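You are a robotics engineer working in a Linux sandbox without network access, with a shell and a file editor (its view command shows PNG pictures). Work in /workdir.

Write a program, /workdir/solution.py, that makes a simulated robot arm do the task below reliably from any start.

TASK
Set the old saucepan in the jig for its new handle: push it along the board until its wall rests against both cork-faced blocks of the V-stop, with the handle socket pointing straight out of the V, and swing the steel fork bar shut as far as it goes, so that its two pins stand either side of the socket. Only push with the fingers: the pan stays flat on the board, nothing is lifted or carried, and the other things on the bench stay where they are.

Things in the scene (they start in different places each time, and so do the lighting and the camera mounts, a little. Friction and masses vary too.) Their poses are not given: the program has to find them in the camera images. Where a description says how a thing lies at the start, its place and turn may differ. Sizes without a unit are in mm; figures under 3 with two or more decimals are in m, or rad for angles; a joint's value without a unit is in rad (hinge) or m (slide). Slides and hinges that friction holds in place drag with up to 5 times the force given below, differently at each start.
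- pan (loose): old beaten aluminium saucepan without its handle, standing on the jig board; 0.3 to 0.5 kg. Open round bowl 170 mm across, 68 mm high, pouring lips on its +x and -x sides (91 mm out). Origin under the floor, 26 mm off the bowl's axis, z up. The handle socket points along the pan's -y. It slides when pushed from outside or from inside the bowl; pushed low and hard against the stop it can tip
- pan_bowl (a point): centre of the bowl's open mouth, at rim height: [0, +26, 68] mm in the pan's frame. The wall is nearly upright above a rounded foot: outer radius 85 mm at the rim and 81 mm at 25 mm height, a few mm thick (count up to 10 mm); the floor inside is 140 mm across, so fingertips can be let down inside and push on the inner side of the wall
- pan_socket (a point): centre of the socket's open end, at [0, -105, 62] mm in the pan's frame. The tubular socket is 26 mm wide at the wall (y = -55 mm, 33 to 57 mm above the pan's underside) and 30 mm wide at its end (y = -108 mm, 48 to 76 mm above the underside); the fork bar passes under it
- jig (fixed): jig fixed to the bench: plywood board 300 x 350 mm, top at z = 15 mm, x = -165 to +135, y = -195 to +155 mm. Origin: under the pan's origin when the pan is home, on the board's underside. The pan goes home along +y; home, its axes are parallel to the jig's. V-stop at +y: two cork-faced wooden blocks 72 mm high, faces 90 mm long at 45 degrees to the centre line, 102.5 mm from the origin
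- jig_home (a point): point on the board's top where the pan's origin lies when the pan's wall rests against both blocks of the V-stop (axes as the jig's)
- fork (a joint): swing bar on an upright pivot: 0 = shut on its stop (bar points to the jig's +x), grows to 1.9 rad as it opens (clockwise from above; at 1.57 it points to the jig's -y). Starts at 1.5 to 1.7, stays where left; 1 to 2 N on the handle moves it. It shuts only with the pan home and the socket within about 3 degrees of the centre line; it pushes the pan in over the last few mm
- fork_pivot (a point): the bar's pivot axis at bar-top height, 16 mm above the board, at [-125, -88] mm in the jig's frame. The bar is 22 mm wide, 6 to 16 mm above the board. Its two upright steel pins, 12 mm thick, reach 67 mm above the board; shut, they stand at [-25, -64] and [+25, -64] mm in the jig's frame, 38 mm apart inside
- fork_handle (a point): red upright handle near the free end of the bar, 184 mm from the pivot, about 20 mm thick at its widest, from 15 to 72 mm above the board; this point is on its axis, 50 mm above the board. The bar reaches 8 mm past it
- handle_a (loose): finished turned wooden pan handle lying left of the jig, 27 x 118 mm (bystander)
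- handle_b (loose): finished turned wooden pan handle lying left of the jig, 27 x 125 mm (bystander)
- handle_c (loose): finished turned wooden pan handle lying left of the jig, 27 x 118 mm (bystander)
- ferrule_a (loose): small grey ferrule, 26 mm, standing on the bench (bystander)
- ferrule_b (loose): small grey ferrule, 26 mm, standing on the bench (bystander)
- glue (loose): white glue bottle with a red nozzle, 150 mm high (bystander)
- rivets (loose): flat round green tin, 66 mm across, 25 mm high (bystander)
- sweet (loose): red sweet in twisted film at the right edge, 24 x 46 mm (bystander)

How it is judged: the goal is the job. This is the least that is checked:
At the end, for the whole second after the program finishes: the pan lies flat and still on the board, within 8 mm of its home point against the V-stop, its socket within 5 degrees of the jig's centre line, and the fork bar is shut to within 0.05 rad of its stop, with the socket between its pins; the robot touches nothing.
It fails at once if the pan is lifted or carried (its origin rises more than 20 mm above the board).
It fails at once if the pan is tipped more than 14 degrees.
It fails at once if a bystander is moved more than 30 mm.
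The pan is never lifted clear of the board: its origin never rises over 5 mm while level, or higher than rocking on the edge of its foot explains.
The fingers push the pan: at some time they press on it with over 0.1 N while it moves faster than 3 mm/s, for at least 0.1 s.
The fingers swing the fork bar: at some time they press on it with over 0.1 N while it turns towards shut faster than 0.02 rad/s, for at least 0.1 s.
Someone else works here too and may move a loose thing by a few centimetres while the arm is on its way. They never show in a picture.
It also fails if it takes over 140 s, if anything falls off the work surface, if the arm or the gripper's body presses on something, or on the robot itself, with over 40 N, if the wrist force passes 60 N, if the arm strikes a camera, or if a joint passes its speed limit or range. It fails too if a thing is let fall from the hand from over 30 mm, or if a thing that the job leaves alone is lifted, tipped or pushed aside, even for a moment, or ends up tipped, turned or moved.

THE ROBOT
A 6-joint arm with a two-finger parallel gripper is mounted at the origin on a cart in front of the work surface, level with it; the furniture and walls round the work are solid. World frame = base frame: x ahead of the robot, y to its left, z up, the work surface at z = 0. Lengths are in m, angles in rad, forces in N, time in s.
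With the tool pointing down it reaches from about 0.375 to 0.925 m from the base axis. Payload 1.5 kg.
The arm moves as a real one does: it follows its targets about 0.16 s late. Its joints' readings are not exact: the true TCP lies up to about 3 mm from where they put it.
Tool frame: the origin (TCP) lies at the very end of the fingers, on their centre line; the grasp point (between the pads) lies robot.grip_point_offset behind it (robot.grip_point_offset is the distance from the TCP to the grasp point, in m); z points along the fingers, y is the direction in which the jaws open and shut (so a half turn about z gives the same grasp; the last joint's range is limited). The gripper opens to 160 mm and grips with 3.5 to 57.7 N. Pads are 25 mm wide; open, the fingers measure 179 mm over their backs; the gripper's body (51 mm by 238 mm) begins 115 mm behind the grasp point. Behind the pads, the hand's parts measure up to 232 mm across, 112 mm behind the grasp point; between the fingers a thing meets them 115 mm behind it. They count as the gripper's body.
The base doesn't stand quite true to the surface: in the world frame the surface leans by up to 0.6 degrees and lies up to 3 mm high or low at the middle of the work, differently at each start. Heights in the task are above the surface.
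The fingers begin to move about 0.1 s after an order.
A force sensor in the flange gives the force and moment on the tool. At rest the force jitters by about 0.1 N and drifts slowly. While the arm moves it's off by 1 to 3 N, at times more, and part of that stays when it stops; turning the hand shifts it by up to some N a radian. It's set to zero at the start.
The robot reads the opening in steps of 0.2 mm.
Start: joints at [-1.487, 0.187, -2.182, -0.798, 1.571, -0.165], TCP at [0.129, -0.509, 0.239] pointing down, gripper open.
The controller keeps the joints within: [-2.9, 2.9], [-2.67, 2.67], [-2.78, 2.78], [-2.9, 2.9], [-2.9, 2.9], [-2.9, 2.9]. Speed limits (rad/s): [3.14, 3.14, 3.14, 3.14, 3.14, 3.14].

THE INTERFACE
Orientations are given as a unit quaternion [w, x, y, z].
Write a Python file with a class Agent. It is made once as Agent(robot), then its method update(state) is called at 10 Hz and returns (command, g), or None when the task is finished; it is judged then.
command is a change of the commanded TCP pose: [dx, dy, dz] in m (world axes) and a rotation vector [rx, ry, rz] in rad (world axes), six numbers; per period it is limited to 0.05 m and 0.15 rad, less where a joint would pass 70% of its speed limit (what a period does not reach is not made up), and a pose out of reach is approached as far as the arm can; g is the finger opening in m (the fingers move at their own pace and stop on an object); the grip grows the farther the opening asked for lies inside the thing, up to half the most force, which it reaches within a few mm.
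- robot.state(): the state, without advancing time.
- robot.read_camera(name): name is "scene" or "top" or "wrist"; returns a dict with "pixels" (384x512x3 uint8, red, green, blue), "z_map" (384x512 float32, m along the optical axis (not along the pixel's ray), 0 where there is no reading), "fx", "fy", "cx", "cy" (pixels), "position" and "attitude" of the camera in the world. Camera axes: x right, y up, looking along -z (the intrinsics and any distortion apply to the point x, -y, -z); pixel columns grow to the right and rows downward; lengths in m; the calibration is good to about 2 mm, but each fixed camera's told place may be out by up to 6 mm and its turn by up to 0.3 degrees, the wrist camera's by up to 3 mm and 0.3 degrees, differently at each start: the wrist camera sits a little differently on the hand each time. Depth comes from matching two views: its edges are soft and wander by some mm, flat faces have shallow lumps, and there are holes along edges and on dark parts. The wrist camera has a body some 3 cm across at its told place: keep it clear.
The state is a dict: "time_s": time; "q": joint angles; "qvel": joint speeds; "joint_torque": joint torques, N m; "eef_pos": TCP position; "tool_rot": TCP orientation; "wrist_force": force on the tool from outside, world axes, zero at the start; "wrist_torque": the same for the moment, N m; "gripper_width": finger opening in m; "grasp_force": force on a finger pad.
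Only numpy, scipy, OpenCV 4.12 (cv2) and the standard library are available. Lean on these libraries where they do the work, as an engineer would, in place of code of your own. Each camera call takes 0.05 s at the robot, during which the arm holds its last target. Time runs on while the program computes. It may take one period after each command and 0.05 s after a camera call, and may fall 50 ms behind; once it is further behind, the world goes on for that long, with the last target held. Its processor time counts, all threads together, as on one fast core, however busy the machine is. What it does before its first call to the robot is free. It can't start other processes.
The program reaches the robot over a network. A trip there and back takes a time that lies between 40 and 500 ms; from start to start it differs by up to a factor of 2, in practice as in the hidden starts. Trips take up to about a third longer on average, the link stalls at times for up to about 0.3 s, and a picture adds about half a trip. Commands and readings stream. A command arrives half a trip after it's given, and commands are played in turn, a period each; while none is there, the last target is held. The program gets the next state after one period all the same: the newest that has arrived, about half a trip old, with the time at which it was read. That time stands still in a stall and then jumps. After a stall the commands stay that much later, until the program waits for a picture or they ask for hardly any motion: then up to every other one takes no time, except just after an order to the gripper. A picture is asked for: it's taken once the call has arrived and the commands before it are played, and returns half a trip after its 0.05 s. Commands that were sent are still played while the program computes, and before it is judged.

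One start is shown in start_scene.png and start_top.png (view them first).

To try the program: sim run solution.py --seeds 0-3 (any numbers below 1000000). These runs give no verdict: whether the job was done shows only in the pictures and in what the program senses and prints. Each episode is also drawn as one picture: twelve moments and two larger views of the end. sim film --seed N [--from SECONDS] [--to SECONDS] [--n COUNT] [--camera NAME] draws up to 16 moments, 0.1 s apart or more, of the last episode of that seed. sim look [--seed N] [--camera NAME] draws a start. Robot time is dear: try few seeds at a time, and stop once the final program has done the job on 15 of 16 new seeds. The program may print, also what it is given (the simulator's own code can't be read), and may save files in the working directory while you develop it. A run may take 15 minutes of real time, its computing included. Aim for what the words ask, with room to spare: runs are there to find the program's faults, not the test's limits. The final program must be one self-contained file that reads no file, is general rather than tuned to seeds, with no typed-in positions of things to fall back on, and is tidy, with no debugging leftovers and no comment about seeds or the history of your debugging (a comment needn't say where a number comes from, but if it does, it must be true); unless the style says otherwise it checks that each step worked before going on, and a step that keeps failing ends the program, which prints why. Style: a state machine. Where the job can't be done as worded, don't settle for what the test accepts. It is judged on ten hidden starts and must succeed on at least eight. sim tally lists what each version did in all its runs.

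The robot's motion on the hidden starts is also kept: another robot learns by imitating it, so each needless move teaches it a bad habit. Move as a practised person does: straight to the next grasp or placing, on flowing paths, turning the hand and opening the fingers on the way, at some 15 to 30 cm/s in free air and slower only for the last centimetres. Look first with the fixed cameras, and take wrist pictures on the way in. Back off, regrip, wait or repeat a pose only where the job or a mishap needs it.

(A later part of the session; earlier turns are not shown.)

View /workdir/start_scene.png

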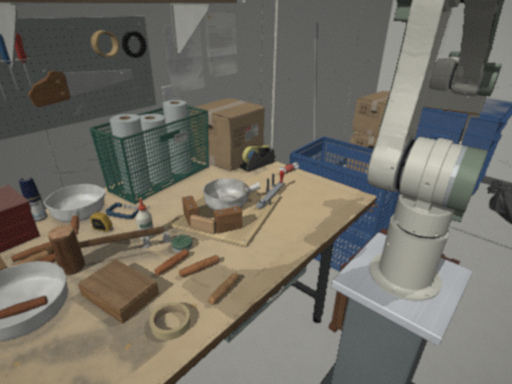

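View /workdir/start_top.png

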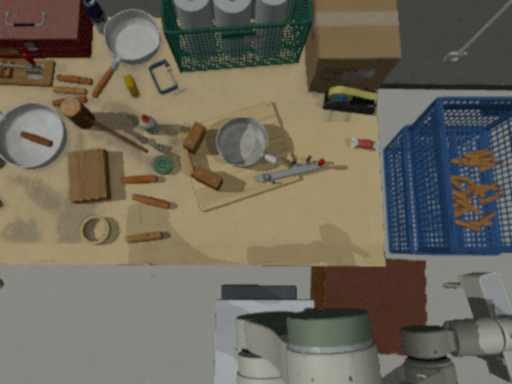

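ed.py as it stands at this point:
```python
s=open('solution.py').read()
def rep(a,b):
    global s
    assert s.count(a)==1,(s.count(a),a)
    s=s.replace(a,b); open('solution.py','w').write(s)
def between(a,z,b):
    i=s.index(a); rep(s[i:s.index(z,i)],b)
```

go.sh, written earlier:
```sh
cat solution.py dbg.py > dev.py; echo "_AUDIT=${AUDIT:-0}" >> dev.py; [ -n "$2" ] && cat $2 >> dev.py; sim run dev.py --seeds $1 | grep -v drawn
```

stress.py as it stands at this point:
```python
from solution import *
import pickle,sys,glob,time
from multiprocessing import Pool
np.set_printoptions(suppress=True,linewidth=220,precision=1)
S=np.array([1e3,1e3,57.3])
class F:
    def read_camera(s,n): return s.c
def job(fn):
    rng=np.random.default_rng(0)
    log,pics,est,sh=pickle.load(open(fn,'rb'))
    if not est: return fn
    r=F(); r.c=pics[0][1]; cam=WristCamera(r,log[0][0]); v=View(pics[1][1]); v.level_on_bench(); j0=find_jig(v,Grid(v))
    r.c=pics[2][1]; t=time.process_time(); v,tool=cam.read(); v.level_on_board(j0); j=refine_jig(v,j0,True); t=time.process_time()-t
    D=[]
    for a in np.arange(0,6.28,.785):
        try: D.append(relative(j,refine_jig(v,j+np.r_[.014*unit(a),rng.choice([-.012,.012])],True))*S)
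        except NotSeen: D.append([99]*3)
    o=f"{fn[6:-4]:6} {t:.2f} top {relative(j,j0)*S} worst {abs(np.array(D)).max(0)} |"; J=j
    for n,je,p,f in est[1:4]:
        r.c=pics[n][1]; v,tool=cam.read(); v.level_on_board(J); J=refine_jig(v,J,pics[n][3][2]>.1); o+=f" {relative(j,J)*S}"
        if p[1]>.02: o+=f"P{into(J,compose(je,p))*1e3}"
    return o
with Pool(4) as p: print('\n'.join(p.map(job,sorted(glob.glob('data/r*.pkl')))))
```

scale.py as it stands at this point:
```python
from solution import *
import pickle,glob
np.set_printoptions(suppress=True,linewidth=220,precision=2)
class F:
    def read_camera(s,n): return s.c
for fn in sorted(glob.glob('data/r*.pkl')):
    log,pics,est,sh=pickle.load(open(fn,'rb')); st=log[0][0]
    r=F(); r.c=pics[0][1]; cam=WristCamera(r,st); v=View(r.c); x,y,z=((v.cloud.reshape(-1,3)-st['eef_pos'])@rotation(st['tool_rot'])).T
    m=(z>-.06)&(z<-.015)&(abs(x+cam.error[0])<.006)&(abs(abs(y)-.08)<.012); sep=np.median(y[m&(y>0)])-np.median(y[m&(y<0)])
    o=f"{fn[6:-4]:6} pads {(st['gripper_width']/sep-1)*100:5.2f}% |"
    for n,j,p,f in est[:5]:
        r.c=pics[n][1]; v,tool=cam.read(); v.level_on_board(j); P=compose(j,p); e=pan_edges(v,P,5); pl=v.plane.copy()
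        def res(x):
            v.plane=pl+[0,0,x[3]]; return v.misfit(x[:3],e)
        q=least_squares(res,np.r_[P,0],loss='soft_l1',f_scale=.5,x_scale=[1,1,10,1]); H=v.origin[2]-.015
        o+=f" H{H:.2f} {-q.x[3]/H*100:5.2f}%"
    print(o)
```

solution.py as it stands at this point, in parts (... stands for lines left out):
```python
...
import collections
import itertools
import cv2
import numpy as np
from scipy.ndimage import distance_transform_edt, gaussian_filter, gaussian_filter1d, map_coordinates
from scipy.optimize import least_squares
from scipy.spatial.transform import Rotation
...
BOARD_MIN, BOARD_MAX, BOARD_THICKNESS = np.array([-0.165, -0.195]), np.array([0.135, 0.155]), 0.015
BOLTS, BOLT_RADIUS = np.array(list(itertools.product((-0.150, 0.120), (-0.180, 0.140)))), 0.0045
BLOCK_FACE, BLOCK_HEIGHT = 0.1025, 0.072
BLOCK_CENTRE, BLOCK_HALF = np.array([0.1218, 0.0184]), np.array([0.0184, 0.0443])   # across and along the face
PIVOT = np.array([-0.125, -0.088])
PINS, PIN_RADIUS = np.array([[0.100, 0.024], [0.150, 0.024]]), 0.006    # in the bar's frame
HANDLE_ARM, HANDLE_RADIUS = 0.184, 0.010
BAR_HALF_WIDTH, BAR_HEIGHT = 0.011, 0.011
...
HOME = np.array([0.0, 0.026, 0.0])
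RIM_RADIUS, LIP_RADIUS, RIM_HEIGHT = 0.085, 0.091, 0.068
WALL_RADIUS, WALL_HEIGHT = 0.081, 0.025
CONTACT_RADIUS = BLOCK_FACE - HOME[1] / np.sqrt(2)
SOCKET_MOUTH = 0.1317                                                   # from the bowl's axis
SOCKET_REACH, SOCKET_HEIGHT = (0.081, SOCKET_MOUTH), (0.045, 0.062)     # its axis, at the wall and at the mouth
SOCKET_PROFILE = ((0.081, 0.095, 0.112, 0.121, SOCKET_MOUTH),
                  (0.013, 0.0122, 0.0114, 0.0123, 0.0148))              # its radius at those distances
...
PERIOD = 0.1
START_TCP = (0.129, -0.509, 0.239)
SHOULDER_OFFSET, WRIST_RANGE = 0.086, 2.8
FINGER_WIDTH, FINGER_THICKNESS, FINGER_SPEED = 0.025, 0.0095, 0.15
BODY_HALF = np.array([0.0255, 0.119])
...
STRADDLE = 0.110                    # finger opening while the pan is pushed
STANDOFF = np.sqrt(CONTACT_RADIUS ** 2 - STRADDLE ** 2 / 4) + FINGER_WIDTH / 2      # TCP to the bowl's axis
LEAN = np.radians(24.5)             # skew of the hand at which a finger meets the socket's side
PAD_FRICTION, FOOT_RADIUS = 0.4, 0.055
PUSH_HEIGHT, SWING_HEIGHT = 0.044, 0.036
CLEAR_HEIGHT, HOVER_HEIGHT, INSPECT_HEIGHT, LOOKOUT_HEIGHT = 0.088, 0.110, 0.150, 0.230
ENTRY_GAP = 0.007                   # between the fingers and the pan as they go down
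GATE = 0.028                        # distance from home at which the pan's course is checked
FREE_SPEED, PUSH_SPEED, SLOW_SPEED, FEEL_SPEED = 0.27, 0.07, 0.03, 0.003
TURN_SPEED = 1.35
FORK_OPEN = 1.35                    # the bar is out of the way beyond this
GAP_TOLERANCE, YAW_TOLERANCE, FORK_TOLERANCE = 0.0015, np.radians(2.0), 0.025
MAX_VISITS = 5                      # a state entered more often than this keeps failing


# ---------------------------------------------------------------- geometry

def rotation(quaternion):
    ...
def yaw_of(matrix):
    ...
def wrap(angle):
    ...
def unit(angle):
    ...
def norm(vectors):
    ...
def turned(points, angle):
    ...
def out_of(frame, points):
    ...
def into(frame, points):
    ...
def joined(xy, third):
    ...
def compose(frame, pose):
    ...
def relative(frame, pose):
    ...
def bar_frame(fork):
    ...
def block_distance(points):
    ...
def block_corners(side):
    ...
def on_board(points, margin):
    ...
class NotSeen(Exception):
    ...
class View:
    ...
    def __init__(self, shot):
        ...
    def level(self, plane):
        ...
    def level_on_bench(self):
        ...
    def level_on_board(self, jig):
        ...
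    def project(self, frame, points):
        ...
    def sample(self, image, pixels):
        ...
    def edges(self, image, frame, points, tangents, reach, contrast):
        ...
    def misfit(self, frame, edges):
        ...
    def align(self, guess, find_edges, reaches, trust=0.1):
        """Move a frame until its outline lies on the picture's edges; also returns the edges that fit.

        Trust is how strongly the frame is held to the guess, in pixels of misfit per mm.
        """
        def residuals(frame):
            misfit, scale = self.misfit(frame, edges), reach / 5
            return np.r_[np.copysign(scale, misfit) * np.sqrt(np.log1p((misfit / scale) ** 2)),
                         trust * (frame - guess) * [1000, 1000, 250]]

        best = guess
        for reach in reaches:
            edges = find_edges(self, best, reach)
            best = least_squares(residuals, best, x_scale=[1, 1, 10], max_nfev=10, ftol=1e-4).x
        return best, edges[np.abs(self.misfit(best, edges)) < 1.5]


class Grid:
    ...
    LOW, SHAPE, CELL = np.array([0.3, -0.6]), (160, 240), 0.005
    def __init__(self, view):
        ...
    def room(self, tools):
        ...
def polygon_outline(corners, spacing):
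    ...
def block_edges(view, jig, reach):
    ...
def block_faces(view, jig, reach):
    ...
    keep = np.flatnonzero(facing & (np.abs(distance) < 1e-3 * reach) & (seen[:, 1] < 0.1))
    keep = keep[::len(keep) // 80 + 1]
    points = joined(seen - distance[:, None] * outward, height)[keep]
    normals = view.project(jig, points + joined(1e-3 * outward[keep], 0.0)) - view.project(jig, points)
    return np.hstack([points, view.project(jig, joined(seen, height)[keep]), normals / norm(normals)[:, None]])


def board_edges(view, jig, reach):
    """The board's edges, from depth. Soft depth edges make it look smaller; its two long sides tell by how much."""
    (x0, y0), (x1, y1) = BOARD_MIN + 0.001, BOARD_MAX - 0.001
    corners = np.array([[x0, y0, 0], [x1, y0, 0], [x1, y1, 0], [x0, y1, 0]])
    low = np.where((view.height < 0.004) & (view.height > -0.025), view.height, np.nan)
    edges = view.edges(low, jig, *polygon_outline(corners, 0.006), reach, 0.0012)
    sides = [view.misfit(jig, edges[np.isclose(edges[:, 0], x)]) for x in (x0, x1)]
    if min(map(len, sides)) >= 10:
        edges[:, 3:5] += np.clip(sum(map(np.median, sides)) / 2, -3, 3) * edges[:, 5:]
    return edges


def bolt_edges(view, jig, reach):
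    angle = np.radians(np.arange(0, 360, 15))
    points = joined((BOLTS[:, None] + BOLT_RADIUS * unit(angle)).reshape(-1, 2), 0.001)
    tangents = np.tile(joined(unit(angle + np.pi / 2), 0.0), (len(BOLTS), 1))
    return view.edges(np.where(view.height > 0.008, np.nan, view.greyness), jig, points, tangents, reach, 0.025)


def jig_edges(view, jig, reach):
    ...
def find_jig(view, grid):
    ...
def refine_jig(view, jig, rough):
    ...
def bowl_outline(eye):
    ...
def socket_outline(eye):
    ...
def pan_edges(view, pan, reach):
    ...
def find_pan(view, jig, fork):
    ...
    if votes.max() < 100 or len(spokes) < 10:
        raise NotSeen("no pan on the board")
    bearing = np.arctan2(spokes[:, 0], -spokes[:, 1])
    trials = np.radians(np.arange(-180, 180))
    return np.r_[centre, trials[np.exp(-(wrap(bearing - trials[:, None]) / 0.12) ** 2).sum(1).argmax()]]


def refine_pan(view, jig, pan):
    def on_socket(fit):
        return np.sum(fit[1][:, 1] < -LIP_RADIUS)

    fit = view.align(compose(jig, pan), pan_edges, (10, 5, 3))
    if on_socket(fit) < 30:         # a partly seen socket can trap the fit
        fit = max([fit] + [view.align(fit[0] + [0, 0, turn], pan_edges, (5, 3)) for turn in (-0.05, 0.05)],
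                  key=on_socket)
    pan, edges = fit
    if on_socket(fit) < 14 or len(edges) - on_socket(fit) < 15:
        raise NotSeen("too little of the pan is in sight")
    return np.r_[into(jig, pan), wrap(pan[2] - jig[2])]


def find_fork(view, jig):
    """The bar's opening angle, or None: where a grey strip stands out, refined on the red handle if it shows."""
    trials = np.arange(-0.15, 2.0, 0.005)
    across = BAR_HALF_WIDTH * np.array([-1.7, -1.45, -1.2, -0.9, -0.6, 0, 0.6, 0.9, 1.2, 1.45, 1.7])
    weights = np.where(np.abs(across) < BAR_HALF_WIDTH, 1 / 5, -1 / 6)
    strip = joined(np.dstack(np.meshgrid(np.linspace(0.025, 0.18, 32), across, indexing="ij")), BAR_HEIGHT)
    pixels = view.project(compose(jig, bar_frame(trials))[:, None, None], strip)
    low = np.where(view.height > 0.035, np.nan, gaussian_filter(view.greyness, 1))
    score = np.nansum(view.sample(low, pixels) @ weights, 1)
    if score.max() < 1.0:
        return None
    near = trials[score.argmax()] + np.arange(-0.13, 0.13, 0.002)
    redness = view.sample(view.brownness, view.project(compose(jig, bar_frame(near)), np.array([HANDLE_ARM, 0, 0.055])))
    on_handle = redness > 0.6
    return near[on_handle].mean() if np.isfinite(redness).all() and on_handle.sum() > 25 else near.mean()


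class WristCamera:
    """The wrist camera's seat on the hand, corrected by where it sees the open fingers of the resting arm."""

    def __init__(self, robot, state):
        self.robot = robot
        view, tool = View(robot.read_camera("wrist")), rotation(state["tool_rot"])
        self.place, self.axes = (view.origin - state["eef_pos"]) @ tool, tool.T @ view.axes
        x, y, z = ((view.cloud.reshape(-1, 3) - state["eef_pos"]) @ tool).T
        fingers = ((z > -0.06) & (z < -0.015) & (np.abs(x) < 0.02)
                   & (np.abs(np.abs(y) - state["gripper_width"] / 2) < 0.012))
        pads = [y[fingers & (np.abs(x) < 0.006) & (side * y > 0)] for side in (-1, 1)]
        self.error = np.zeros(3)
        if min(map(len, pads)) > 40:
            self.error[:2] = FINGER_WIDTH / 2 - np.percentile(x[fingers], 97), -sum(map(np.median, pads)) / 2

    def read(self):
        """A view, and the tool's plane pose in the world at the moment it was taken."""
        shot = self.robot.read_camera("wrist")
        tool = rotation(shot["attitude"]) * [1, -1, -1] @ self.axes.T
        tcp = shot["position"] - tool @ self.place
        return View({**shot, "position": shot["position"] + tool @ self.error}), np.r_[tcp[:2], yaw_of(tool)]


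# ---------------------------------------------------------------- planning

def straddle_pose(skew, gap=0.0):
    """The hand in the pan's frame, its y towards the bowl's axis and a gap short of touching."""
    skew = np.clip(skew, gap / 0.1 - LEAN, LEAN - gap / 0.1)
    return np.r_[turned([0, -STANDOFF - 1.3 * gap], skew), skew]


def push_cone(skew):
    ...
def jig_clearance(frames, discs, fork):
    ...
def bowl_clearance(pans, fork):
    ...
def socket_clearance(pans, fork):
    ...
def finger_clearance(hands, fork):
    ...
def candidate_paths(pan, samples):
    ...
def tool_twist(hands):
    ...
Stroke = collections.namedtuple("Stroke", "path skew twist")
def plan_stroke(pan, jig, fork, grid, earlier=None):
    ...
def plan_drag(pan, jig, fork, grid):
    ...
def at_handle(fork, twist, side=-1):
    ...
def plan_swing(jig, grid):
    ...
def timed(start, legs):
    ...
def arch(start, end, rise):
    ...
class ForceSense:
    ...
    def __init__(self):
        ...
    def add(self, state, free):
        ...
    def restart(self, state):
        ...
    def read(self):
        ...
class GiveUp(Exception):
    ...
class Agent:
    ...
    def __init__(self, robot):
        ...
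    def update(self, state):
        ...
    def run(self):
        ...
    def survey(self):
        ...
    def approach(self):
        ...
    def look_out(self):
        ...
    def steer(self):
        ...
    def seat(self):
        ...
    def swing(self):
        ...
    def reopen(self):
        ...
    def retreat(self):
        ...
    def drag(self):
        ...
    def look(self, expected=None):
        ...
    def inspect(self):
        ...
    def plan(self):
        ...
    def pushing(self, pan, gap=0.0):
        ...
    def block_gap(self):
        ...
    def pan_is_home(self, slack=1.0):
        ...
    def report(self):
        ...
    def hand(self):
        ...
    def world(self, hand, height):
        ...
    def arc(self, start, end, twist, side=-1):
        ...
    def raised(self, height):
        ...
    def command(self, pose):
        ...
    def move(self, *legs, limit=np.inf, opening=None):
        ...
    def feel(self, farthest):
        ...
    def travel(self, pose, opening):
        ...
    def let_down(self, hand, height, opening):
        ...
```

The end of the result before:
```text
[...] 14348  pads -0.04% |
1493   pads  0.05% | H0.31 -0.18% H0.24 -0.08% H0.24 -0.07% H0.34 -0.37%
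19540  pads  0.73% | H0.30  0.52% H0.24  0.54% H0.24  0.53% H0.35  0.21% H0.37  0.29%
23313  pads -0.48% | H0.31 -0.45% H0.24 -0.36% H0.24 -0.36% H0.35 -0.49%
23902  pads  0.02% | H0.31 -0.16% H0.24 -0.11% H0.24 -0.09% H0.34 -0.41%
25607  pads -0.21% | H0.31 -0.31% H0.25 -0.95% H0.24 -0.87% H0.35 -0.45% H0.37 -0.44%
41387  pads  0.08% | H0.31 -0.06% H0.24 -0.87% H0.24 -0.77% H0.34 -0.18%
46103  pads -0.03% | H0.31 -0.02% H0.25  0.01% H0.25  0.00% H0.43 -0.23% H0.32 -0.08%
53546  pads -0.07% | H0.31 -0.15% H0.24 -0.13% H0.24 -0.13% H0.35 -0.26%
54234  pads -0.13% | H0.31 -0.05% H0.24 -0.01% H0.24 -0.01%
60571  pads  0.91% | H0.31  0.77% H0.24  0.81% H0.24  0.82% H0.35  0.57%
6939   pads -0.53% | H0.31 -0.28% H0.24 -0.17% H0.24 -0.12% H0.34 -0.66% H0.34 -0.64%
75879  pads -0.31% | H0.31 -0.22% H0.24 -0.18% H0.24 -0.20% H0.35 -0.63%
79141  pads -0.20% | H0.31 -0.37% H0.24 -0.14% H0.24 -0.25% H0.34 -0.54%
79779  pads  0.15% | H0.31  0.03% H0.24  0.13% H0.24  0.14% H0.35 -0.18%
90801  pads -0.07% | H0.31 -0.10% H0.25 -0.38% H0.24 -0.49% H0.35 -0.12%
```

```bash
cd /workdir; python3 - <<'E'
from ed import *
between('class WristCamera','# ---------------------------------------------------------------- planning','''class WristCamera:
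    """The wrist camera. Its seat and its depth scale are corrected by how it sees the resting arm's open fingers."""

    def __init__(self, robot, state):
        self.robot, self.depth_scale, self.error = robot, 1.0, np.zeros(3)
        view, tool, opening = View(robot.read_camera("wrist")), rotation(state["tool_rot"]), state["gripper_width"]
        self.place, self.axes = (view.origin - state["eef_pos"]) @ tool, tool.T @ view.axes
        x, y, z = ((view.cloud.reshape(-1, 3) - state["eef_pos"]) @ tool).T
        fingers = (z > -0.06) & (z < -0.015) & (np.abs(x) < 0.02) & (np.abs(np.abs(y) - opening / 2) < 0.012)
        pads = [y[fingers & (np.abs(x) < 0.006) & (side * y > 0)] for side in (-1, 1)]
        if min(map(len, pads)) > 40:
            left, right = map(np.median, pads)
            self.depth_scale = np.clip(opening / (right - left), 0.98, 1.02)
            front = np.array([np.percentile(x[fingers], 97), (left + right) / 2])
            self.error[:2] = [FINGER_WIDTH / 2, 0] - self.place[:2] - (front - self.place[:2]) * self.depth_scale

    def read(self):
        """A view, and the tool's plane pose in the world at the moment it was taken."""
        shot = self.robot.read_camera("wrist")
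        tool = rotation(shot["attitude"]) * [1, -1, -1] @ self.axes.T
        tcp = shot["position"] - tool @ self.place
        shot = {**shot, "position": shot["position"] + tool @ self.error, "z_map": shot["z_map"] * self.depth_scale}
        return View(shot), np.r_[tcp[:2], yaw_of(tool)]


''')
between('def board_edges','def bolt_edges','''def board_edges(view, jig, reach):
    """The board's edges, from depth, which shows them slightly inset."""
    (x0, y0), (x1, y1) = BOARD_MIN + 0.001, BOARD_MAX - 0.001
    corners = np.array([[x0, y0, 0], [x1, y0, 0], [x1, y1, 0], [x0, y1, 0]])
    low = np.where((view.height < 0.004) & (view.height > -0.025), view.height, np.nan)
    return view.edges(low, jig, *polygon_outline(corners, 0.006), reach, 0.0012)


''')
rep('edges)) < 1.5]','edges)) < 2]')
E
sed -i 's/o+=f"P{into(J,compose(je,p))\*1e3}"/o+=f"P{refine_pan(v,J,relative(J,compose(je,p)))*S}"/' stress.py; OMP_NUM_THREADS=1 python3 stress.py; sh go.sh 100,101,104
```

```text
10778  0.06 top [-4.7  5.4 -0.1] worst [0. 0. 0.] | [-0.  -0.4  0. ] [ 0.   0.2 -0.1]P[ 0.1 25.9  0.2] [-0.6 -0.2 -0.1]P[-0.1 26.5  0.3]
12966  0.06 top [-1.3  1.9 -0.5] worst [0. 0. 0.] | [-0.4  0.2 -0. ] [-0.3  0.4 -0.1]P[-0.  25.4  0.7]
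data/r14348.pkl
1493   0.06 top [ 7.8  3.4 -0.3] worst [0.1 0.1 0. ] | [-0.1 -0.2 -0.1] [ 0.1  0.5 -0.2]P[ 0.1 25.7 -0.1] [ 0.2  0.1 -0.3]P[-0.1 25.7 -0. ]
19540  0.06 top [-2.2 -3.5 -0. ] worst [0. 0. 0.] | [ 0.6 -0.5  0. ] [0.8 0.2 0. ]P[ 0.1 25.7  0. ] [ 0.6 -0.3 -0. ]P[-0.2 25.7  0.1]
23313  0.07 top [-3.9 -3.7 -0.4] worst [0. 0. 0.] | [ 0.4 -1.5 -0. ] [ 0.2 -0.1 -0. ]P[ 0.4 25.9  0.1] [ 1.4 -0.1  0.1]P[-0.3 26.1  0.2]
23902  0.06 top [-2.5 -0.8 -0.4] worst [0.1 0.1 0. ] | [-0.  -0.5  0. ] [ 0.2 -0.   0. ]P[ 0.2 25.6  0.4] [ 0.  -0.4 -0. ]P[-0.  25.8  0.4]
25607  0.06 top [-4.2 -2.9 -0. ] worst [0. 0. 0.] | [-0.7  0.3 -0.1] [-0.5  0.6 -0.2]P[-0.1 25.3  0.6] [-1.9 -0.4 -0. ]P[ 0.3 25.7  0.1]
41387  0.06 top [ 4.  11.5 -0.2] worst [0. 0. 0.] | [-0.6  0.2  0. ] [-0.6  0.3 -0. ]P[ 0.3 25.5  0.9] [-0.8  0.1 -0. ]P[ 0.2 25.6  0.7]
46103  0.06 top [ 4.9  0.8 -0.6] worst [0. 0. 0.] | [ 0.3  0.1 -0.1] [ 0.5  0.8 -0.1]P[ 0.2 26.6  0.6] [-0.2  0.3  0. ]P[-0.  26.2  0.7]
53546  0.06 top [-1.3 -4.6 -0.4] worst [0. 0. 0.] | [ 0.7 -0.8  0. ] [ 1.  -0.3  0. ]P[ 0.1 25.6 -0. ] [ 2.2 -0.4  0. ]P[-0.4 26.5 -3.6]
54234  0.08 top [-0.5  9.1 -0.4] worst [0.1 0.  0. ] | [ 0.4 -0.6  0. ] [ 0.7  0.3 -0. ]P[ 0.1 25.7  0.4]
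60571  0.06 top [-8.2  2.  -0.2] worst [0. 0. 0.] | [-0.3 -0.7  0.1] [ 0.1 -0.   0.1]P[ 0.  25.6  0. ] [ 0.1 -0.4  0.1]P[ 0.2 25.9  0. ]
6939   0.07 top [-4.9 -7.  -0.2] worst [0.1 0.3 0.1] | [-0.6 -0.4  0.1] [-0.5 -1.1  0.1]P[0.5 8.9 0. ] [ 0.4  0.4 -0.2]P[-0.4  7.   0.3]
75879  0.07 top [ 7.5  7.6 -0.8] worst [0.1 0.2 0. ] | [-0.2 -1.1 -0. ] [ 0.  0. -0.]P[-0.  25.8 -0. ] [ 0.  -0.7 -0.2]P[-0.5 25.7  0.1]
79141  0.06 top [-7.2 -3.9 -0.2] worst [0. 0. 0.] | [-0.8 -0.6  0.1] [-0.5 -0.2  0.1]P[ 0.  25.8  0. ] [-0.4 -0.6  0. ]P[ 0.  25.9 -0. ]
79779  0.06 top [ 4.6  0.5 -0.3] worst [0. 0. 0.] | [-0.6 -0.1 -0. ] [-0.4  0.2 -0. ]P[ 0.1 25.9  1.1] [-0.1  0.1 -0. ]P[-0.1 25.8  1.1]
90801  0.07 top [ 3.3  4.  -0.2] worst [0. 0. 0.] | [-0.3  0.6 -0.2] [-0.5  1.2 -0.2]P[-0.2 25.   0.4] [-1.   0.4 -0.1]P[ 0.3 25.2  0.1]
unused Agent
seed 100: ran (25.06 s, 0.29 s of it while the program computed)
  peaks (forces smoothed over 0.04 s; joint_speed as a share of its limit): {'wrist_N': 13.95, 'joint_speed': 0.33}
  printed:
    id 6939
     plan [   5. -121. -142.] steer [24.5 90. ]
    3.4 look [582.4  13.    9.7] [   1.9 -121.7 -143. ] 1.647
     plan [   1.9 -121.7 -143. ] steer [24.5 90. ]
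    9.5 look [582.1  12.3   9.8] [ 3.8 -5.2  0.4] 1.647
    12.4 feel True 0.4
    12.9 look [582.2  12.3   9.8] [ 0.5 26.8 -0.4] 1.647
    21.8 feel True 1.5
    23.0 look [582.5  13.6   9.6] [-0.  25.3 -0.1] 0.009
    Done: pan 0.7 mm from home, socket -0.1 deg off the centre line, fork at 0.009 rad
seed 101: ran (27.85 s, 0.27 s of it while the program computed)
  peaks (forces smoothed over 0.04 s; joint_speed as a share of its limit): {'wrist_N': 13.36, 'joint_speed': 0.38}
  printed:
    id 14348
     plan [  7. -79. 178.] steer [24.5 90. ]
    4.4 look [658.1  77.2  20.9] [  2.2 -76.5 175.1] 1.699
     plan [  2.2 -76.5 175.1] steer [24.5 90. ]
    10.9 look [657.8  75.2  21. ] [ 6.4 -7.4  0.9] 1.699
    14.1 feel True 0.1
    14.6 look [657.9  75.6  21.1] [ 0.1 26.4  0.2] 1.699
    24.4 feel True 0.5
    25.6 look [656.9  75.7  21. ] [-0.1 26.6  0.2] -0.005
    Done: pan 0.6 mm from home, socket +0.2 deg off the centre line, fork at -0.005 rad
seed 104: ran (23.17 s, 0.29 s of it while the program computed)
  peaks (forces smoothed over 0.04 s; joint_speed as a share of its limit): {'wrist_N': 10.17, 'joint_speed': 0.33}
  printed:
    id 60571
     plan [ 19. -49. -14.] steer [12.2 90. ]
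    4.4 look [623.5 103.7  11.3] [ 13.  -47.  -12.7] 1.639
     plan [ 13.  -47.  -12.7] steer [12.2 90. ]
    7.7 look [623.4 102.9  11.4] [ 6.  -2.6 -1.7] 1.639
    10.7 feel True 0.5
    11.2 look [623.7 103.4  11.5] [-0.1 25.6 -0.1] 1.639
    19.5 feel True 0.3
    20.7 look [623.6 103.1  11.5] [ 0.1 25.8 -0.1] 0.003
    Done: pan 0.2 mm from home, socket -0.1 deg off the centre line, fork at 0.003 rad
3 run
```

```bash
cd /workdir; cat > stress2.py <<'E'
from solution import *
import pickle,glob,time
from multiprocessing import Pool
np.set_printoptions(suppress=True,linewidth=220,precision=1)
S=np.array([1e3,1e3,57.3])
class F:
    def read_camera(s,n): return s.c
def job(fn):
    rng=np.random.default_rng(0); log,pics,est,sh=pickle.load(open(fn,'rb'))
    r=F(); r.c=pics[0][1]; cam=WristCamera(r,log[0][0]); o=f'{fn[6:-4]:6}'
    for n,j,p,f in est[:4]:
        r.c=pics[n][1]; v,tool=cam.read(); v.level_on_board(j); D=[]
        for a in (-.09,-.05,-.02,0,.02,.05,.09):
            try: d=refine_pan(v,j,p+np.r_[rng.uniform(-.002,.002,2),a])-p; d[2]=wrap(d[2]); D.append(d*S)
            except NotSeen: D.append([99]*3)
        o+=f' {abs(np.array(D)).max(0)}'
    return o
with Pool(4) as p: print('\n'.join(p.map(job,sorted(glob.glob('data/r*.pkl')))))
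E
OMP_NUM_THREADS=1 python3 stress2.py; python3 - <<'E'
from ed import *
between('def refine_pan','def find_fork','''def refine_pan(view, jig, pan):
    """The pan's pose from its silhouette. A partly seen socket can trap the fit, so nearby turns are tried too."""
    def closeness(fit):
        return np.exp(-view.misfit(*fit) ** 2).sum()

    def on_socket(edges):
        return np.sum(edges[:, 1] < -LIP_RADIUS)

    pan, edges = view.align(compose(jig, pan), pan_edges, (10, 5, 3))
    if on_socket(edges) < 32:
        others = [view.align(pan + [0, 0, turn], pan_edges, (6, 3)) for turn in (-0.1, -0.05, 0.05, 0.1)]
        pan, edges = max([(pan, edges)] + others, key=closeness)
    if on_socket(edges) < 14 or len(edges) - on_socket(edges) < 15:
        raise NotSeen("too little of the pan is in sight")
    return np.r_[into(jig, pan), wrap(pan[2] - jig[2])]


''')
E
echo; OMP_NUM_THREADS=1 python3 stress2.py
```

```text
10778  [0.1 0.3 0.1] [99. 99. 99.] [0.3 0.5 0.2] [0.1 1.  0.1]
12966  [0. 0. 0.] [99. 99. 99.] [99. 99. 99.]
14348  [0. 0. 0.] [0.1 0.  0. ] [0. 0. 0.] [0.  0.  0.1]
1493   [0.1 0.  0. ] [0.1 0.  0. ] [0.1 0.  0. ] [0.  0.  0.1]
19540  [0.1 0.1 0.1] [0.2 0.5 0.1] [0.3 0.5 0.3] [0.5 0.1 0.1]
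23313  [0.1 0.2 0. ] [0.  0.2 0. ] [0.  0.2 0. ] [0.1 0.8 0.1]
23902  [0.1 0.1 0. ] [0.1 0.1 0. ] [0.  0.1 0. ] [0.1 0.  0.1]
25607  [0.1 0.1 0.2] [0.1 0.1 0. ] [0.1 0.1 0.1] [0.1 0.  0. ]
41387  [0.  0.  0.1] [99. 99. 99.] [0.1 0.  0. ] [0.1 0.  0.1]
46103  [0.2 0.8 0.1] [99. 99. 99.] [0.1 1.7 0.1] [0.1 0.2 0. ]
53546  [0. 0. 0.] [0. 0. 0.] [0. 0. 0.] [0.1 0.1 4. ]
54234  [0.  0.1 0. ] [0. 0. 0.] [0. 0. 0.]
60571  [0. 0. 0.] [0.1 0.  0. ] [0. 0. 0.] [0.  0.  0.1]
6939   [0. 0. 0.] [0. 0. 0.] [0. 0. 0.] [0. 0. 0.]
75879  [0.1 0.1 0. ] [0.2 0.1 0.1] [0.1 0.1 0. ] [0.2 0.  0. ]
79141  [0.2 0.2 0.1] [0.1 0.1 0.1] [0.1 0.  0.1] [0.1 0.2 0.1]
79779  [0.1 0.1 0.1] [0.1 0.1 0.1] [0.  0.2 0. ] [0.3 0.  5.8]
90801  [0.  0.2 0. ] [0.2 0.1 0. ] [0.3 0.  0. ] [0.1 0.  0.1]

10778  [0.1 0.3 0.1] [0.2 0.5 0.1] [0.3 0.5 0.2] [0.1 1.1 0.1]
12966  [0. 0. 0.] [0.1 0.1 0. ] [0.1 0.  0. ]
14348  [0. 0. 0.] [0.1 0.  0. ] [0. 0. 0.] [0. 0. 0.]
1493   [0.1 0.  0. ] [0.1 0.  0. ] [0.1 0.  0. ] [0. 0. 0.]
19540  [0.1 0.1 0.1] [0.2 0.5 0.1] [0.3 0.5 0.3] [0.5 0.1 0.1]
23313  [0.1 0.2 0. ] [0.  0.2 0. ] [0.  0.2 0. ] [0.1 0.8 0.1]
23902  [0.1 0.1 0. ] [0.1 0.1 0. ] [0.  0.1 0. ] [0.1 0.  0.1]
25607  [0.1 0.1 0.2] [0.1 0.1 0. ] [0.1 0.1 0.1] [0.1 0.  0. ]
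41387  [0.  0.  0.1] [0.1 0.1 0. ] [0.1 0.  0. ] [0.1 0.  0. ]
46103  [0.2 0.8 0.1] [0.2 1.5 0.2] [0.1 1.7 0.1] [0.1 0.2 0. ]
53546  [0. 0. 0.] [0. 0. 0.] [0. 0. 0.] [0.  0.1 0. ]
54234  [0.  0.1 0. ] [0. 0. 0.] [0. 0. 0.]
60571  [0. 0. 0.] [0.1 0.  0. ] [0. 0. 0.] [0. 0. 0.]
6939   [0. 0. 0.] [0. 0. 0.] [0. 0. 0.] [0. 0. 0.]
75879  [0.1 0.1 0. ] [0.2 0.1 0.1] [0.1 0.1 0. ] [0.2 0.  0. ]
79141  [0.2 0.2 0.1] [0.1 0.1 0.1] [0.1 0.  0.1] [0.1 0.2 0.1]
79779  [0.1 0.1 0.1] [0.1 0.1 0.1] [0.  0.2 0. ] [0.1 0.  0.1]
90801  [0.  0.2 0. ] [0.2 0.1 0. ] [0.3 0.  0. ] [0.1 0.1 0. ]
```

```bash
cd /workdir; cat > inj.py <<'E'
_B=Agent
class Agent(_B):
    n=0; m=0
    def survey(s):
        r=yield from super().survey(); s.pan=s.pan+([.03,.03,.35] if s.id%2 else [-.02,-.035,-.35]); return r
    def seat(s):
        s.n+=1
        if s.n==1: s.hold=compose(np.array([0,0,.07]) if s.id%2 else np.array([.002,0,0]),s.hold)
        return (yield from super().seat())
    def swing(s):
        s.m+=1; r=yield from super().swing()
        return s.reopen if s.m==1 and s.id%2==0 else r
E
sh go.sh 105,1 inj.py; sim look --seed 100 --camera top; python3 -c "
import pickle,cv2,glob,numpy as np
c=pickle.load(open('data/r6939.pkl','rb'))[1][1][1]['pixels'][...,::-1]
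cv2.imwrite('pics/a.png',np.hstack([c,cv2.imread(glob.glob('pics/look_*')[0])]))"; sim tally
```

View /workdir/pics/a.png

```text
unused Agent
seed 105: ran (22.83 s, 0.29 s of it while the program computed)
  peaks (forces smoothed over 0.04 s; joint_speed as a share of its limit): {'wrist_N': 10.41, 'joint_speed': 0.31}
  printed:
    id 75879
     plan [ 39.  -13.   18.1] steer [24.5 90. ]
    4.4 look [569.5 129.8  12.7] [  2.2 -39.7   2.1] 1.519
     plan [  2.2 -39.7   2.1] steer [12.2 90. ]
    7.5 look [569.  130.   12.7] [ 1.1 -5.  -0.4] 1.519
    10.9 feel True 1.1
    11.4 look [569.4 130.3  12.7] [-0.  26.7  1.3] 1.519
    19.6 feel True 0.8
    20.8 look [569.3 130.7  12.4] [-0.7 25.8  1.7] 0.004
    Done: pan 0.7 mm from home, socket +1.7 deg off the centre line, fork at 0.004 rad
seed 1: ran (42.87 s, 0.39 s of it while the program computed)
  peaks (forces smoothed over 0.04 s; joint_speed as a share of its limit): {'wrist_N': 13.21, 'joint_speed': 0.38}
  printed:
    id 54234
     plan [-25.  -98.  -14.1] steer [-12.2  90. ]
    4.3 look [628.4 109.6  28. ] [ -8.  -58.1   5.4] 1.609
     plan [ -8.  -58.1   5.4] steer [-12.2  90. ]
    7.8 look [629.8 108.9  28. ] [-4.9 -2.7  2.1] 1.609
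    10.7 feel True 1.3
    11.1 look [629.6 109.4  27.9] [ 0.7 25.7  0.8] 1.609
    20.1 feel True 0.8
    21.3 look [629.2 109.8  28. ] [ 0.5 25.3  1. ] -0.005
    Done: pan 0.9 mm from home, socket +1.0 deg off the centre line, fork at -0.005 rad
    30.4 look [629.8 109.1  28.1] [ 0.6 25.3  0.7] 1.524
    39.2 feel True 0.5
    40.5 look [629.3 109.6  28. ] [ 0.6 25.4  0.8] -0.006
    Done: pan 0.8 mm from home, socket +0.8 deg off the centre line, fork at -0.006 rad
2 run
picture: /workdir/pics/look_37.png
version 1, grab.py: 8 runs, on seeds 0-7; peak wrist force 0 N, highest fall 0 mm, largest shift of a thing to be left alone 0 mm
version 2, survey.py: 2 runs, on seeds 1-2; peak wrist force 1 N, highest fall 0 mm, largest shift of a thing to be left alone 0 mm
version 3, dev.py: 2 runs, on seeds 0-1; peak wrist force 13 N, highest fall 0 mm, largest shift of a thing to be left alone 0 mm
version 4, dev.py: 3 runs, on seeds 1-3; peak wrist force 13 N, highest fall 0 mm, largest shift of a thing to be left alone 0 mm
version 5, dev.py: 4 runs, on seeds 20,22,34,38; peak wrist force 21 N, highest fall 0 mm, largest shift of a thing to be left alone 0 mm
version 6, dev.py: 4 runs, on seeds 3,20,35,41; peak wrist force 13 N, highest fall 0 mm, largest shift of a thing to be left alone 0 mm
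version 7, dev.py: 3 runs, on seeds 3,20,41; peak wrist force 13 N, highest fall 0 mm, largest shift of a thing to be left alone 0 mm
version 8, dev.py: 8 runs, on seeds 100-107; peak wrist force 16 N, highest fall 0 mm, largest shift of a thing to be left alone 0 mm
version 9, dev.py: 3 runs, on seeds 100-101,104; peak wrist force 14 N, highest fall 0 mm, largest shift of a thing to be left alone 0 mm
version 10, dev.py: 2 runs, on seeds 1,105; peak wrist force 13 N, highest fall 0 mm, largest shift of a thing to be left alone 0 mm
The program as it stands hasn't run.
```

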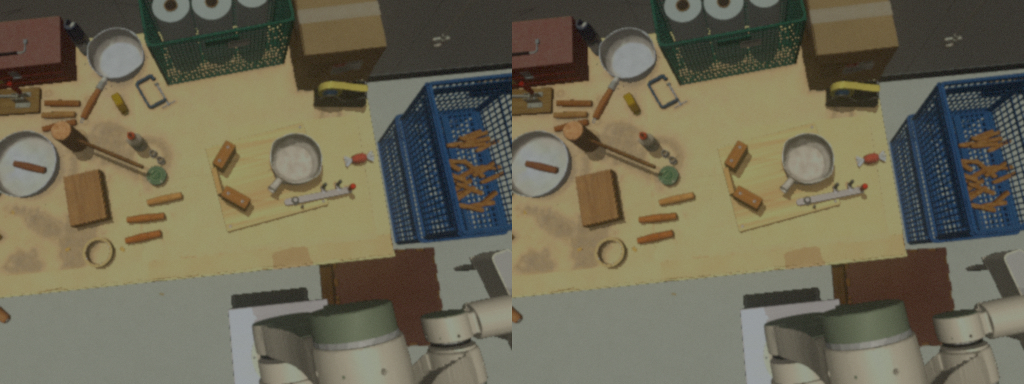

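```bash
cd /workdir; sed -i 's/FORK_TOLERANCE = 0.0015,/FORK_TOLERANCE = 0.0012,/; s/slack=1.5)/slack=1.75)/' solution.py; cat > inj.py <<'E'
_B=Agent
class Agent(_B):
    n=0
    def seat(s):
        s.n+=1
        if s.n==1: s.pan=s.pan-([0,0,.075] if s.id%2 else [.0035,0,0]); s.hold=relative(s.pan,s.seen_hand)
        return (yield from super().seat())
E
sh go.sh 105,1 inj.py; sed -n '/^class ForceSense/,$p' solution.py
```

```text
unused Agent
seed 105: ran (35.46 s, 0.55 s of it while the program computed)
  peaks (forces smoothed over 0.04 s; joint_speed as a share of its limit): {'wrist_N': 9.94, 'joint_speed': 0.3}
  printed:
    id 75879
     plan [  9. -43.  -2.] steer [ 0. 90.]
    4.0 look [569.2 131.4  12.6] [  1.3 -40.6   2.3] 1.529
     plan [  1.3 -40.6   2.3] steer [ 0. 90.]
    6.9 look [569.2 130.3  12.6] [-0.2 -3.8  1.2] 1.529
    10.1 feel True 1.1
    10.6 look [569.5 131.4  12.6] [-0.6 26.4  3.8] 1.529
    The pan is not home: pan 0.7 mm from home, socket +3.8 deg off the centre line, fork at 1.529 rad
    13.0 look [569.5 131.1  12.5] [-0.5 26.8  4. ] 1.514
     plan [-0.5 26.8  4. ] drag [ 0.  -0.   0.1]
     plan [ 10. -35.   4.] steer [ 0. 90.]
    18.2 look [569.1 129.9  12.5] [ 11.3 -32.9   3.1] 1.534
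     plan [ 11.3 -32.9   3.1] steer [ 0. 90.]
    21.0 look [569.4 129.9  12.5] [ 5.1 -4.3  1.8] 1.534
    24.0 feel True 0.8
    24.5 look [569.3 131.2  12.5] [ 0.  25.9  0.1] 1.534
    32.2 feel True 0.1
    33.4 look [569.4 130.7  12.4] [-0.4 25.8  0.3] 0.003
    Done: pan 0.5 mm from home, socket +0.3 deg off the centre line, fork at 0.003 rad
seed 1: ran (24.69 s, 0.2 s of it while the program computed)
  peaks (forces smoothed over 0.04 s; joint_speed as a share of its limit): {'wrist_N': 8.53, 'joint_speed': 0.28}
  printed:
    id 54234
     plan [ -5. -63.   6.] steer [ 0. 90.]
    4.6 look [628.8 109.2  28. ] [ -8.  -58.1   5.4] 1.614
     plan [ -8.  -58.1   5.4] steer [ 0. 90.]
    8.0 look [629.4 108.7  28.1] [-3.8 -2.7  1.3] 1.614
    10.7 feel True 2.2
    11.1 look [629.4 109.5  28. ] [ 1.7 24.1  0.4] 1.614
    The pan is not home: pan 2.5 mm from home, socket +0.4 deg off the centre line, fork at 1.614 rad
    13.2 feel True 3.1
    13.6 look [629.4 109.7  28.1] [ 1.3 24.5 -0. ] 1.614
    The pan is not home: pan 2.0 mm from home, socket -0.0 deg off the centre line, fork at 1.614 rad
    15.5 feel True 3.3
    15.9 look [629.5 109.8  28.1] [ 1.  24.5 -0.2] 1.614
    The pan is not home: pan 1.8 mm from home, socket -0.2 deg off the centre line, fork at 1.614 rad
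    17.9 feel True 3.1
    18.4 look [629.5 109.8  28.1] [ 0.9 24.6 -0.2] 1.614
    The pan is not home: pan 1.7 mm from home, socket -0.2 deg off the centre line, fork at 1.614 rad
    20.3 feel True 3.0
    20.8 look [629.5 109.8  28.1] [ 1.  24.6 -0.2] 1.614
    The pan is not home: pan 1.7 mm from home, socket -0.2 deg off the centre line, fork at 1.614 rad
    Gave up in 'seat': still not done after 5 tries
2 run
class ForceSense:
    """The wrist force, less the shift that turning the hand causes, which is learnt while moving in free air."""

    def __init__(self):
        self.recent = collections.deque(maxlen=3)
        self.first_heading, self.correlation, self.weight = None, 0j, 1.0

    def add(self, state, free):
        heading, (x, y, z) = np.exp(1j * yaw_of(rotation(state["tool_rot"]))), state["wrist_force"]
        self.first_heading = self.first_heading or heading
        turn = heading - self.first_heading
        if free:
            self.correlation += complex(x, y) * turn.conjugate()
            self.weight += abs(turn) ** 2
        level = complex(x, y) - turn * self.correlation / self.weight
        self.recent.append([level.real, level.imag, z])

    def restart(self, state):
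        self.recent.clear()
        self.add(state, free=False)

    def read(self):
        return np.mean(self.recent, 0)


class GiveUp(Exception):
    """The job cannot be finished."""


class Agent:
    """State machine. Each state is a generator that yields commands and returns the next state."""

    def __init__(self, robot):
        self.robot, self.force, self.in_free_air = robot, ForceSense(), False
        self.state = self.target = self.opening = self.camera = None
        self.grid = self.plane = self.jig = self.pan = self.fork = None
        self.seen_hand = None       # the tool in the jig's frame when the last picture was taken
        self.hold = None            # the tool in the pan's frame while the fingers push
        self.stroke = self.place = None
        self.vantages = itertools.cycle([(0.02, -0.08, 1.5), (0.07, -0.13, 1.0), (-0.03, -0.04, 0.2)])
        self.machine = self.run()

    def update(self, state):
        self.state = state
        self.force.add(state, self.in_free_air)
        return next(self.machine, None)

    def run(self):
        self.target = np.r_[START_TCP, yaw_of(rotation(self.state["tool_rot"]))]
        self.opening = self.state["gripper_width"]
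        self.camera = WristCamera(self.robot, self.state)
        step, visits = self.survey, collections.Counter()
        try:
            while step:
                visits[step.__name__] += 1
                if visits[step.__name__] > MAX_VISITS:
                    raise GiveUp(f"still not done after {MAX_VISITS} tries")
                step = yield from step()
        except (GiveUp, NotSeen) as reason:
            print(f"Gave up in '{step.__name__}': {reason}")
            if self.jig is not None:
                yield from self.move((self.raised(HOVER_HEIGHT), PUSH_SPEED))

    # ---- states

    def survey(self):
        """Find the jig, the fork bar and the pan with the top camera."""
        view = View(self.robot.read_camera("top"))
        view.level_on_bench()
        self.grid, self.plane = Grid(view), view.plane
        try:
            self.jig = find_jig(view, self.grid)
            self.fork = find_fork(view, self.jig)
            if self.fork is None:
                raise NotSeen("the fork bar is out of sight")
            self.pan = find_pan(view, self.jig, self.fork)
        except NotSeen as reason:
            print(f"Top camera: {reason}")
            yield self.command(self.target)
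            return self.survey if self.jig is None else self.look_out
        return self.approach

    def approach(self):
        """Come to just above where the fingers will go down, and look again: the pan may have been moved."""
        if self.plan() != self.steer:
            return self.look_out
        yield from self.travel(self.world(self.pushing(self.stroke.path[0], ENTRY_GAP), HOVER_HEIGHT), STRADDLE)
        return self.inspect()

    def look_out(self):
        """Get a view of the whole jig, from another side each time."""
        yield from self.travel(self.world(np.array(next(self.vantages)), LOOKOUT_HEIGHT), self.opening)
        return self.inspect()

    def steer(self):
        """Straddle the socket, then push and turn the pan until it is nearly home."""
        path, skew, _ = self.stroke
        to_go = norm(path[:, :2] - HOME[:2])
        path = path[:np.flatnonzero(to_go >= min(GATE, 0.6 * to_go[0]))[-1] + 1]
        if not (yield from self.let_down(self.pushing(path[0], ENTRY_GAP), PUSH_HEIGHT, STRADDLE)):
            return self.retreat
        hands = self.world(self.pushing(path), PUSH_HEIGHT)
        if not (yield from self.move((hands[0], SLOW_SPEED), (hands, PUSH_SPEED), limit=12)):
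            return self.retreat
        try:
            self.look(expected=path[-1])
        except NotSeen as reason:
            print(f"The pan did not follow the fingers: {reason}")
            return self.retreat
        if norm(self.pan[:2] - path[-1, :2]) > 0.008 or abs(self.pan[2] - path[-1, 2]) > 0.17:
            print(f"The pan strayed from its course: {self.report()}")
            return self.retreat
        self.hold = relative(self.pan, self.seen_hand)
        return self.seat

    def seat(self):
        """Push out the remaining error, feel for the V-stop, let go and check."""
        s = np.linspace(1, 0, 16)[1:]
        early = np.clip((s - 0.22) / 0.78, 0, 1) ** 1.2
        pressed = HOME + [0, 0.001, 0]
        path = pressed + (self.pan - pressed) * np.stack([early, s, early], 1)
        if not (yield from self.move((self.world(compose(path, self.hold), PUSH_HEIGHT), SLOW_SPEED), limit=12)):
            return self.retreat
        if not (yield from self.feel(self.world(compose(HOME + [0, 0.008, 0], self.hold), PUSH_HEIGHT))):
            print("The V-stop was not felt")
        yield from self.move((self.world(self.pushing(HOME, 0.004), PUSH_HEIGHT), PUSH_SPEED))
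        try:
            self.look(expected=HOME)
        except NotSeen as reason:
            print(f"The pan is not at the V-stop: {reason}")
            return self.retreat
        if self.pan_is_home():
            return self.swing
        print(f"The pan is not home: {self.report()}")
        return self.seat if 0 < self.block_gap() < 0.006 and abs(self.pan[2]) < YAW_TOLERANCE else self.retreat

    def swing(self):
        """Push the red handle round with the closed fingers until the bar meets its stop."""
        twist, start, pins_enter = plan_swing(self.jig, self.grid), self.fork, min(self.fork, 0.5)
        if not (yield from self.let_down(at_handle(start + 0.08, twist), SWING_HEIGHT, 0.0)):
            return self.retreat
        self.fork = None            # to be seen afresh
        if not (yield from self.move((self.arc(start + 0.08, start, twist), 0.06),
                                     (self.arc(start, pins_enter, twist), 0.15),
                                     (self.arc(pins_enter, 0.0, twist), 0.06), limit=20)):
            return self.retreat
        if not (yield from self.feel(self.world(at_handle(-0.05, twist), SWING_HEIGHT))):
            print("The bar's stop was not felt")
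        off = at_handle(0.06, twist)
        view = off - np.cos(twist) * np.array([0.06, 0.02, 0])      # keeps the fingers from hiding the socket
        yield from self.move((self.world(off, SWING_HEIGHT), 0.045), (self.world(off, CLEAR_HEIGHT), 0.2),
                             (self.world(view, INSPECT_HEIGHT), 0.2))
        return self.inspect()

    def reopen(self):
        """Swing the bar out of the way of a pan that is not home after all."""
        twist, start = plan_swing(self.jig, self.grid), self.fork - 0.02
        if not (yield from self.let_down(at_handle(start, twist, side=1), SWING_HEIGHT, 0.0)):
            return self.retreat
        self.fork = None
        if not (yield from self.move((self.arc(start, FORK_OPEN + 0.2, twist, side=1), 0.1),
                                     (self.world(at_handle(FORK_OPEN + 0.14, twist, side=1), SWING_HEIGHT), 0.045),
                                     limit=20)):
            return self.retreat
        return self.look_out

    def retreat(self):
        """After a mishap: take the fingers out and see how things stand."""
        if self.opening > 0:
            self.opening = STRADDLE + 0.014
        yield from self.move((self.raised(INSPECT_HEIGHT), PUSH_SPEED))
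        return self.inspect()

    def drag(self):
        """Make room: push on the inner side of the wall with the closed fingers."""
        way = np.r_[(self.place - self.pan)[:2], 0] / norm((self.place - self.pan)[:2])
        entry, end, off = (np.r_[pan[:2], self.hand()[2]] + reach * way
                           for pan, reach in ((self.pan, 0.035), (self.place, 0.066), (self.place, 0.056)))
        if not (yield from self.let_down(entry, PUSH_HEIGHT, 0.0)):
            return self.retreat
        if not (yield from self.move((self.world(np.array([end, off]), PUSH_HEIGHT), PUSH_SPEED), limit=12)):
            return self.retreat
        self.pan = self.place
        return self.approach

    # ---- knowing and deciding

    def look(self, expected=None):
        """Update the jig and the pan from a wrist picture; with no expected pan pose, search for pan and bar."""
        view, tool = self.camera.read()
        self.force.restart(self.robot.state())
        tool[2] = self.target[3] + wrap(tool[2] - self.target[3])
        if norm(tool[:2] - self.target[:2]) > 0.03 or abs(tool[2] - self.target[3]) > 0.2:
            raise GiveUp("the arm is not where it was sent")
        view.level_on_board(self.jig)
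        self.jig = refine_jig(view, self.jig, rough=expected is None)
        if expected is None:
            self.plane, self.fork = view.plane, find_fork(view, self.jig) or self.fork
            if self.fork is None:
                raise NotSeen("the fork bar is out of sight")
            expected = find_pan(view, self.jig, self.fork)
        self.pan = refine_pan(view, self.jig, expected)
        self.seen_hand = relative(self.jig, tool)

    def inspect(self):
        """See from above how far the job has got; returns the next state."""
        try:
            self.look()
        except NotSeen as reason:
            print(f"Wrist camera: {reason}")
            return self.look_out
        if self.pan_is_home(slack=1.75) and self.fork < FORK_TOLERANCE:
            print(f"Done: {self.report()}")
            return None
        if self.pan_is_home():
            return self.swing
        if self.fork < FORK_OPEN:
            return self.reopen
        step = self.plan()
        if step is None:
            raise GiveUp(f"there is no room to push the pan home: {self.report()}")
        return step

    def plan(self):
        """Choose how to move the pan; returns the state that does it, or None if there is no way."""
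        self.stroke = plan_stroke(self.pan, self.jig, self.fork, self.grid, self.stroke)
        if self.stroke:
            return self.steer
        self.place = plan_drag(self.pan, self.jig, self.fork, self.grid)
        return None if self.place is None else self.drag

    def pushing(self, pan, gap=0.0):
        """Tool pose in the jig's frame for the planned stroke, with the pan at a given pose."""
        return compose(pan, straddle_pose(self.stroke.skew, gap) + [0, 0, self.stroke.twist])

    def block_gap(self):
        """The wider of the gaps between the pan's wall and the two blocks."""
        return (HOME[1] - self.pan[1] + abs(self.pan[0])) / np.sqrt(2)

    def pan_is_home(self, slack=1.0):
        """Slack allows for the coarser view from above the shut bar."""
        return abs(self.block_gap()) < slack * GAP_TOLERANCE and abs(self.pan[2]) < slack * YAW_TOLERANCE

    def report(self):
        return (f"pan {1e3 * norm(self.pan[:2] - HOME[:2]):.1f} mm from home, "
                f"socket {np.degrees(self.pan[2]):+.1f} deg off the centre line, fork at {self.fork:.3f} rad")

    # ---- moving

    def hand(self):
        """Commanded tool pose in the jig's frame."""
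        return relative(self.jig, self.target[[0, 1, 3]])

    def world(self, hand, height):
        """World (x, y, z, yaw) of tool poses in the jig's frame, with the fingertips at a height above the board."""
        x, y, yaw = np.moveaxis(compose(self.jig, hand), -1, 0)
        return np.stack([x, y, self.plane[0] * x + self.plane[1] * y + self.plane[2] + height, yaw], -1)

    def arc(self, start, end, twist, side=-1):
        return self.world(at_handle(np.linspace(start, end, 30), twist, side), SWING_HEIGHT)

    def raised(self, height):
        """The commanded pose, lifted to a height above the board if it is lower."""
        return np.maximum(self.target, self.world(self.hand(), height))

    def command(self, pose):
        step, self.target = pose - self.target, pose
        return np.r_[step[:3], 0, 0, step[3]], self.opening

    def move(self, *legs, limit=np.inf, opening=None):
        """Follow legs of (poses, speed); a new opening is ordered once the fingers are clear of the work.

        If the force changes by more than the limit, the hand backs off and the result is False.
        """
        start, rest = self.target, self.force.read()
        poses = timed(start, legs)
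        for count, pose in enumerate(poses):
            if opening is not None and pose[2] > self.world(self.hand(), CLEAR_HEIGHT - 0.01)[2]:
                self.opening = opening
            yield self.command(pose)
            if norm(self.force.read() - rest) > limit:
                print("The fingers met something: backing off")
                trail = np.vstack([start, poses[:count + 1]])
                met = norm(trail[:, :3] - self.state["eef_pos"]).argmin()
                for back in np.linspace(pose, trail[max(met - 2, 0)], 5)[1:]:
                    yield self.command(back)
                return False
        return True

    def feel(self, farthest):
        """Creep towards a pose until the fingers meet firm resistance, then ease off; False if they meet none."""
        rest, length = self.force.read(), norm((farthest - self.target)[:3])
        way = (farthest - self.target)[:3] / length
        for pose in np.linspace(self.target, farthest, int(length / (FEEL_SPEED * PERIOD)) + 1)[1:]:
            yield self.command(pose)
            lead = (pose[:3] - self.state["eef_pos"]) @ way
            if (rest - self.force.read()) @ way > 2.5 and lead < length:
                yield self.command(pose - np.r_[lead * way, 0])
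                return True
        return False

    def travel(self, pose, opening):
        self.in_free_air = True
        yield from self.move((self.raised(HOVER_HEIGHT), 0.15), (pose, FREE_SPEED), opening=opening)
        self.in_free_air = False

    def let_down(self, hand, height, opening):
        """Take the fingers over everything to a tool pose in the jig's frame."""
        start, above = self.raised(CLEAR_HEIGHT), self.world(hand, CLEAR_HEIGHT)
        hop = arch(start, above, min(0.2 * norm((above - start)[:2]), 0.03))
        finger_time = max(abs(opening - self.opening) / FINGER_SPEED, 2 * PERIOD)
        speed = np.clip(norm((above - start)[:3]) / finger_time, 1e-3, FREE_SPEED)
        return (yield from self.move((start, 0.15), (hop, speed),
                                     (self.world(hand, height), 0.08), limit=10, opening=opening))
```

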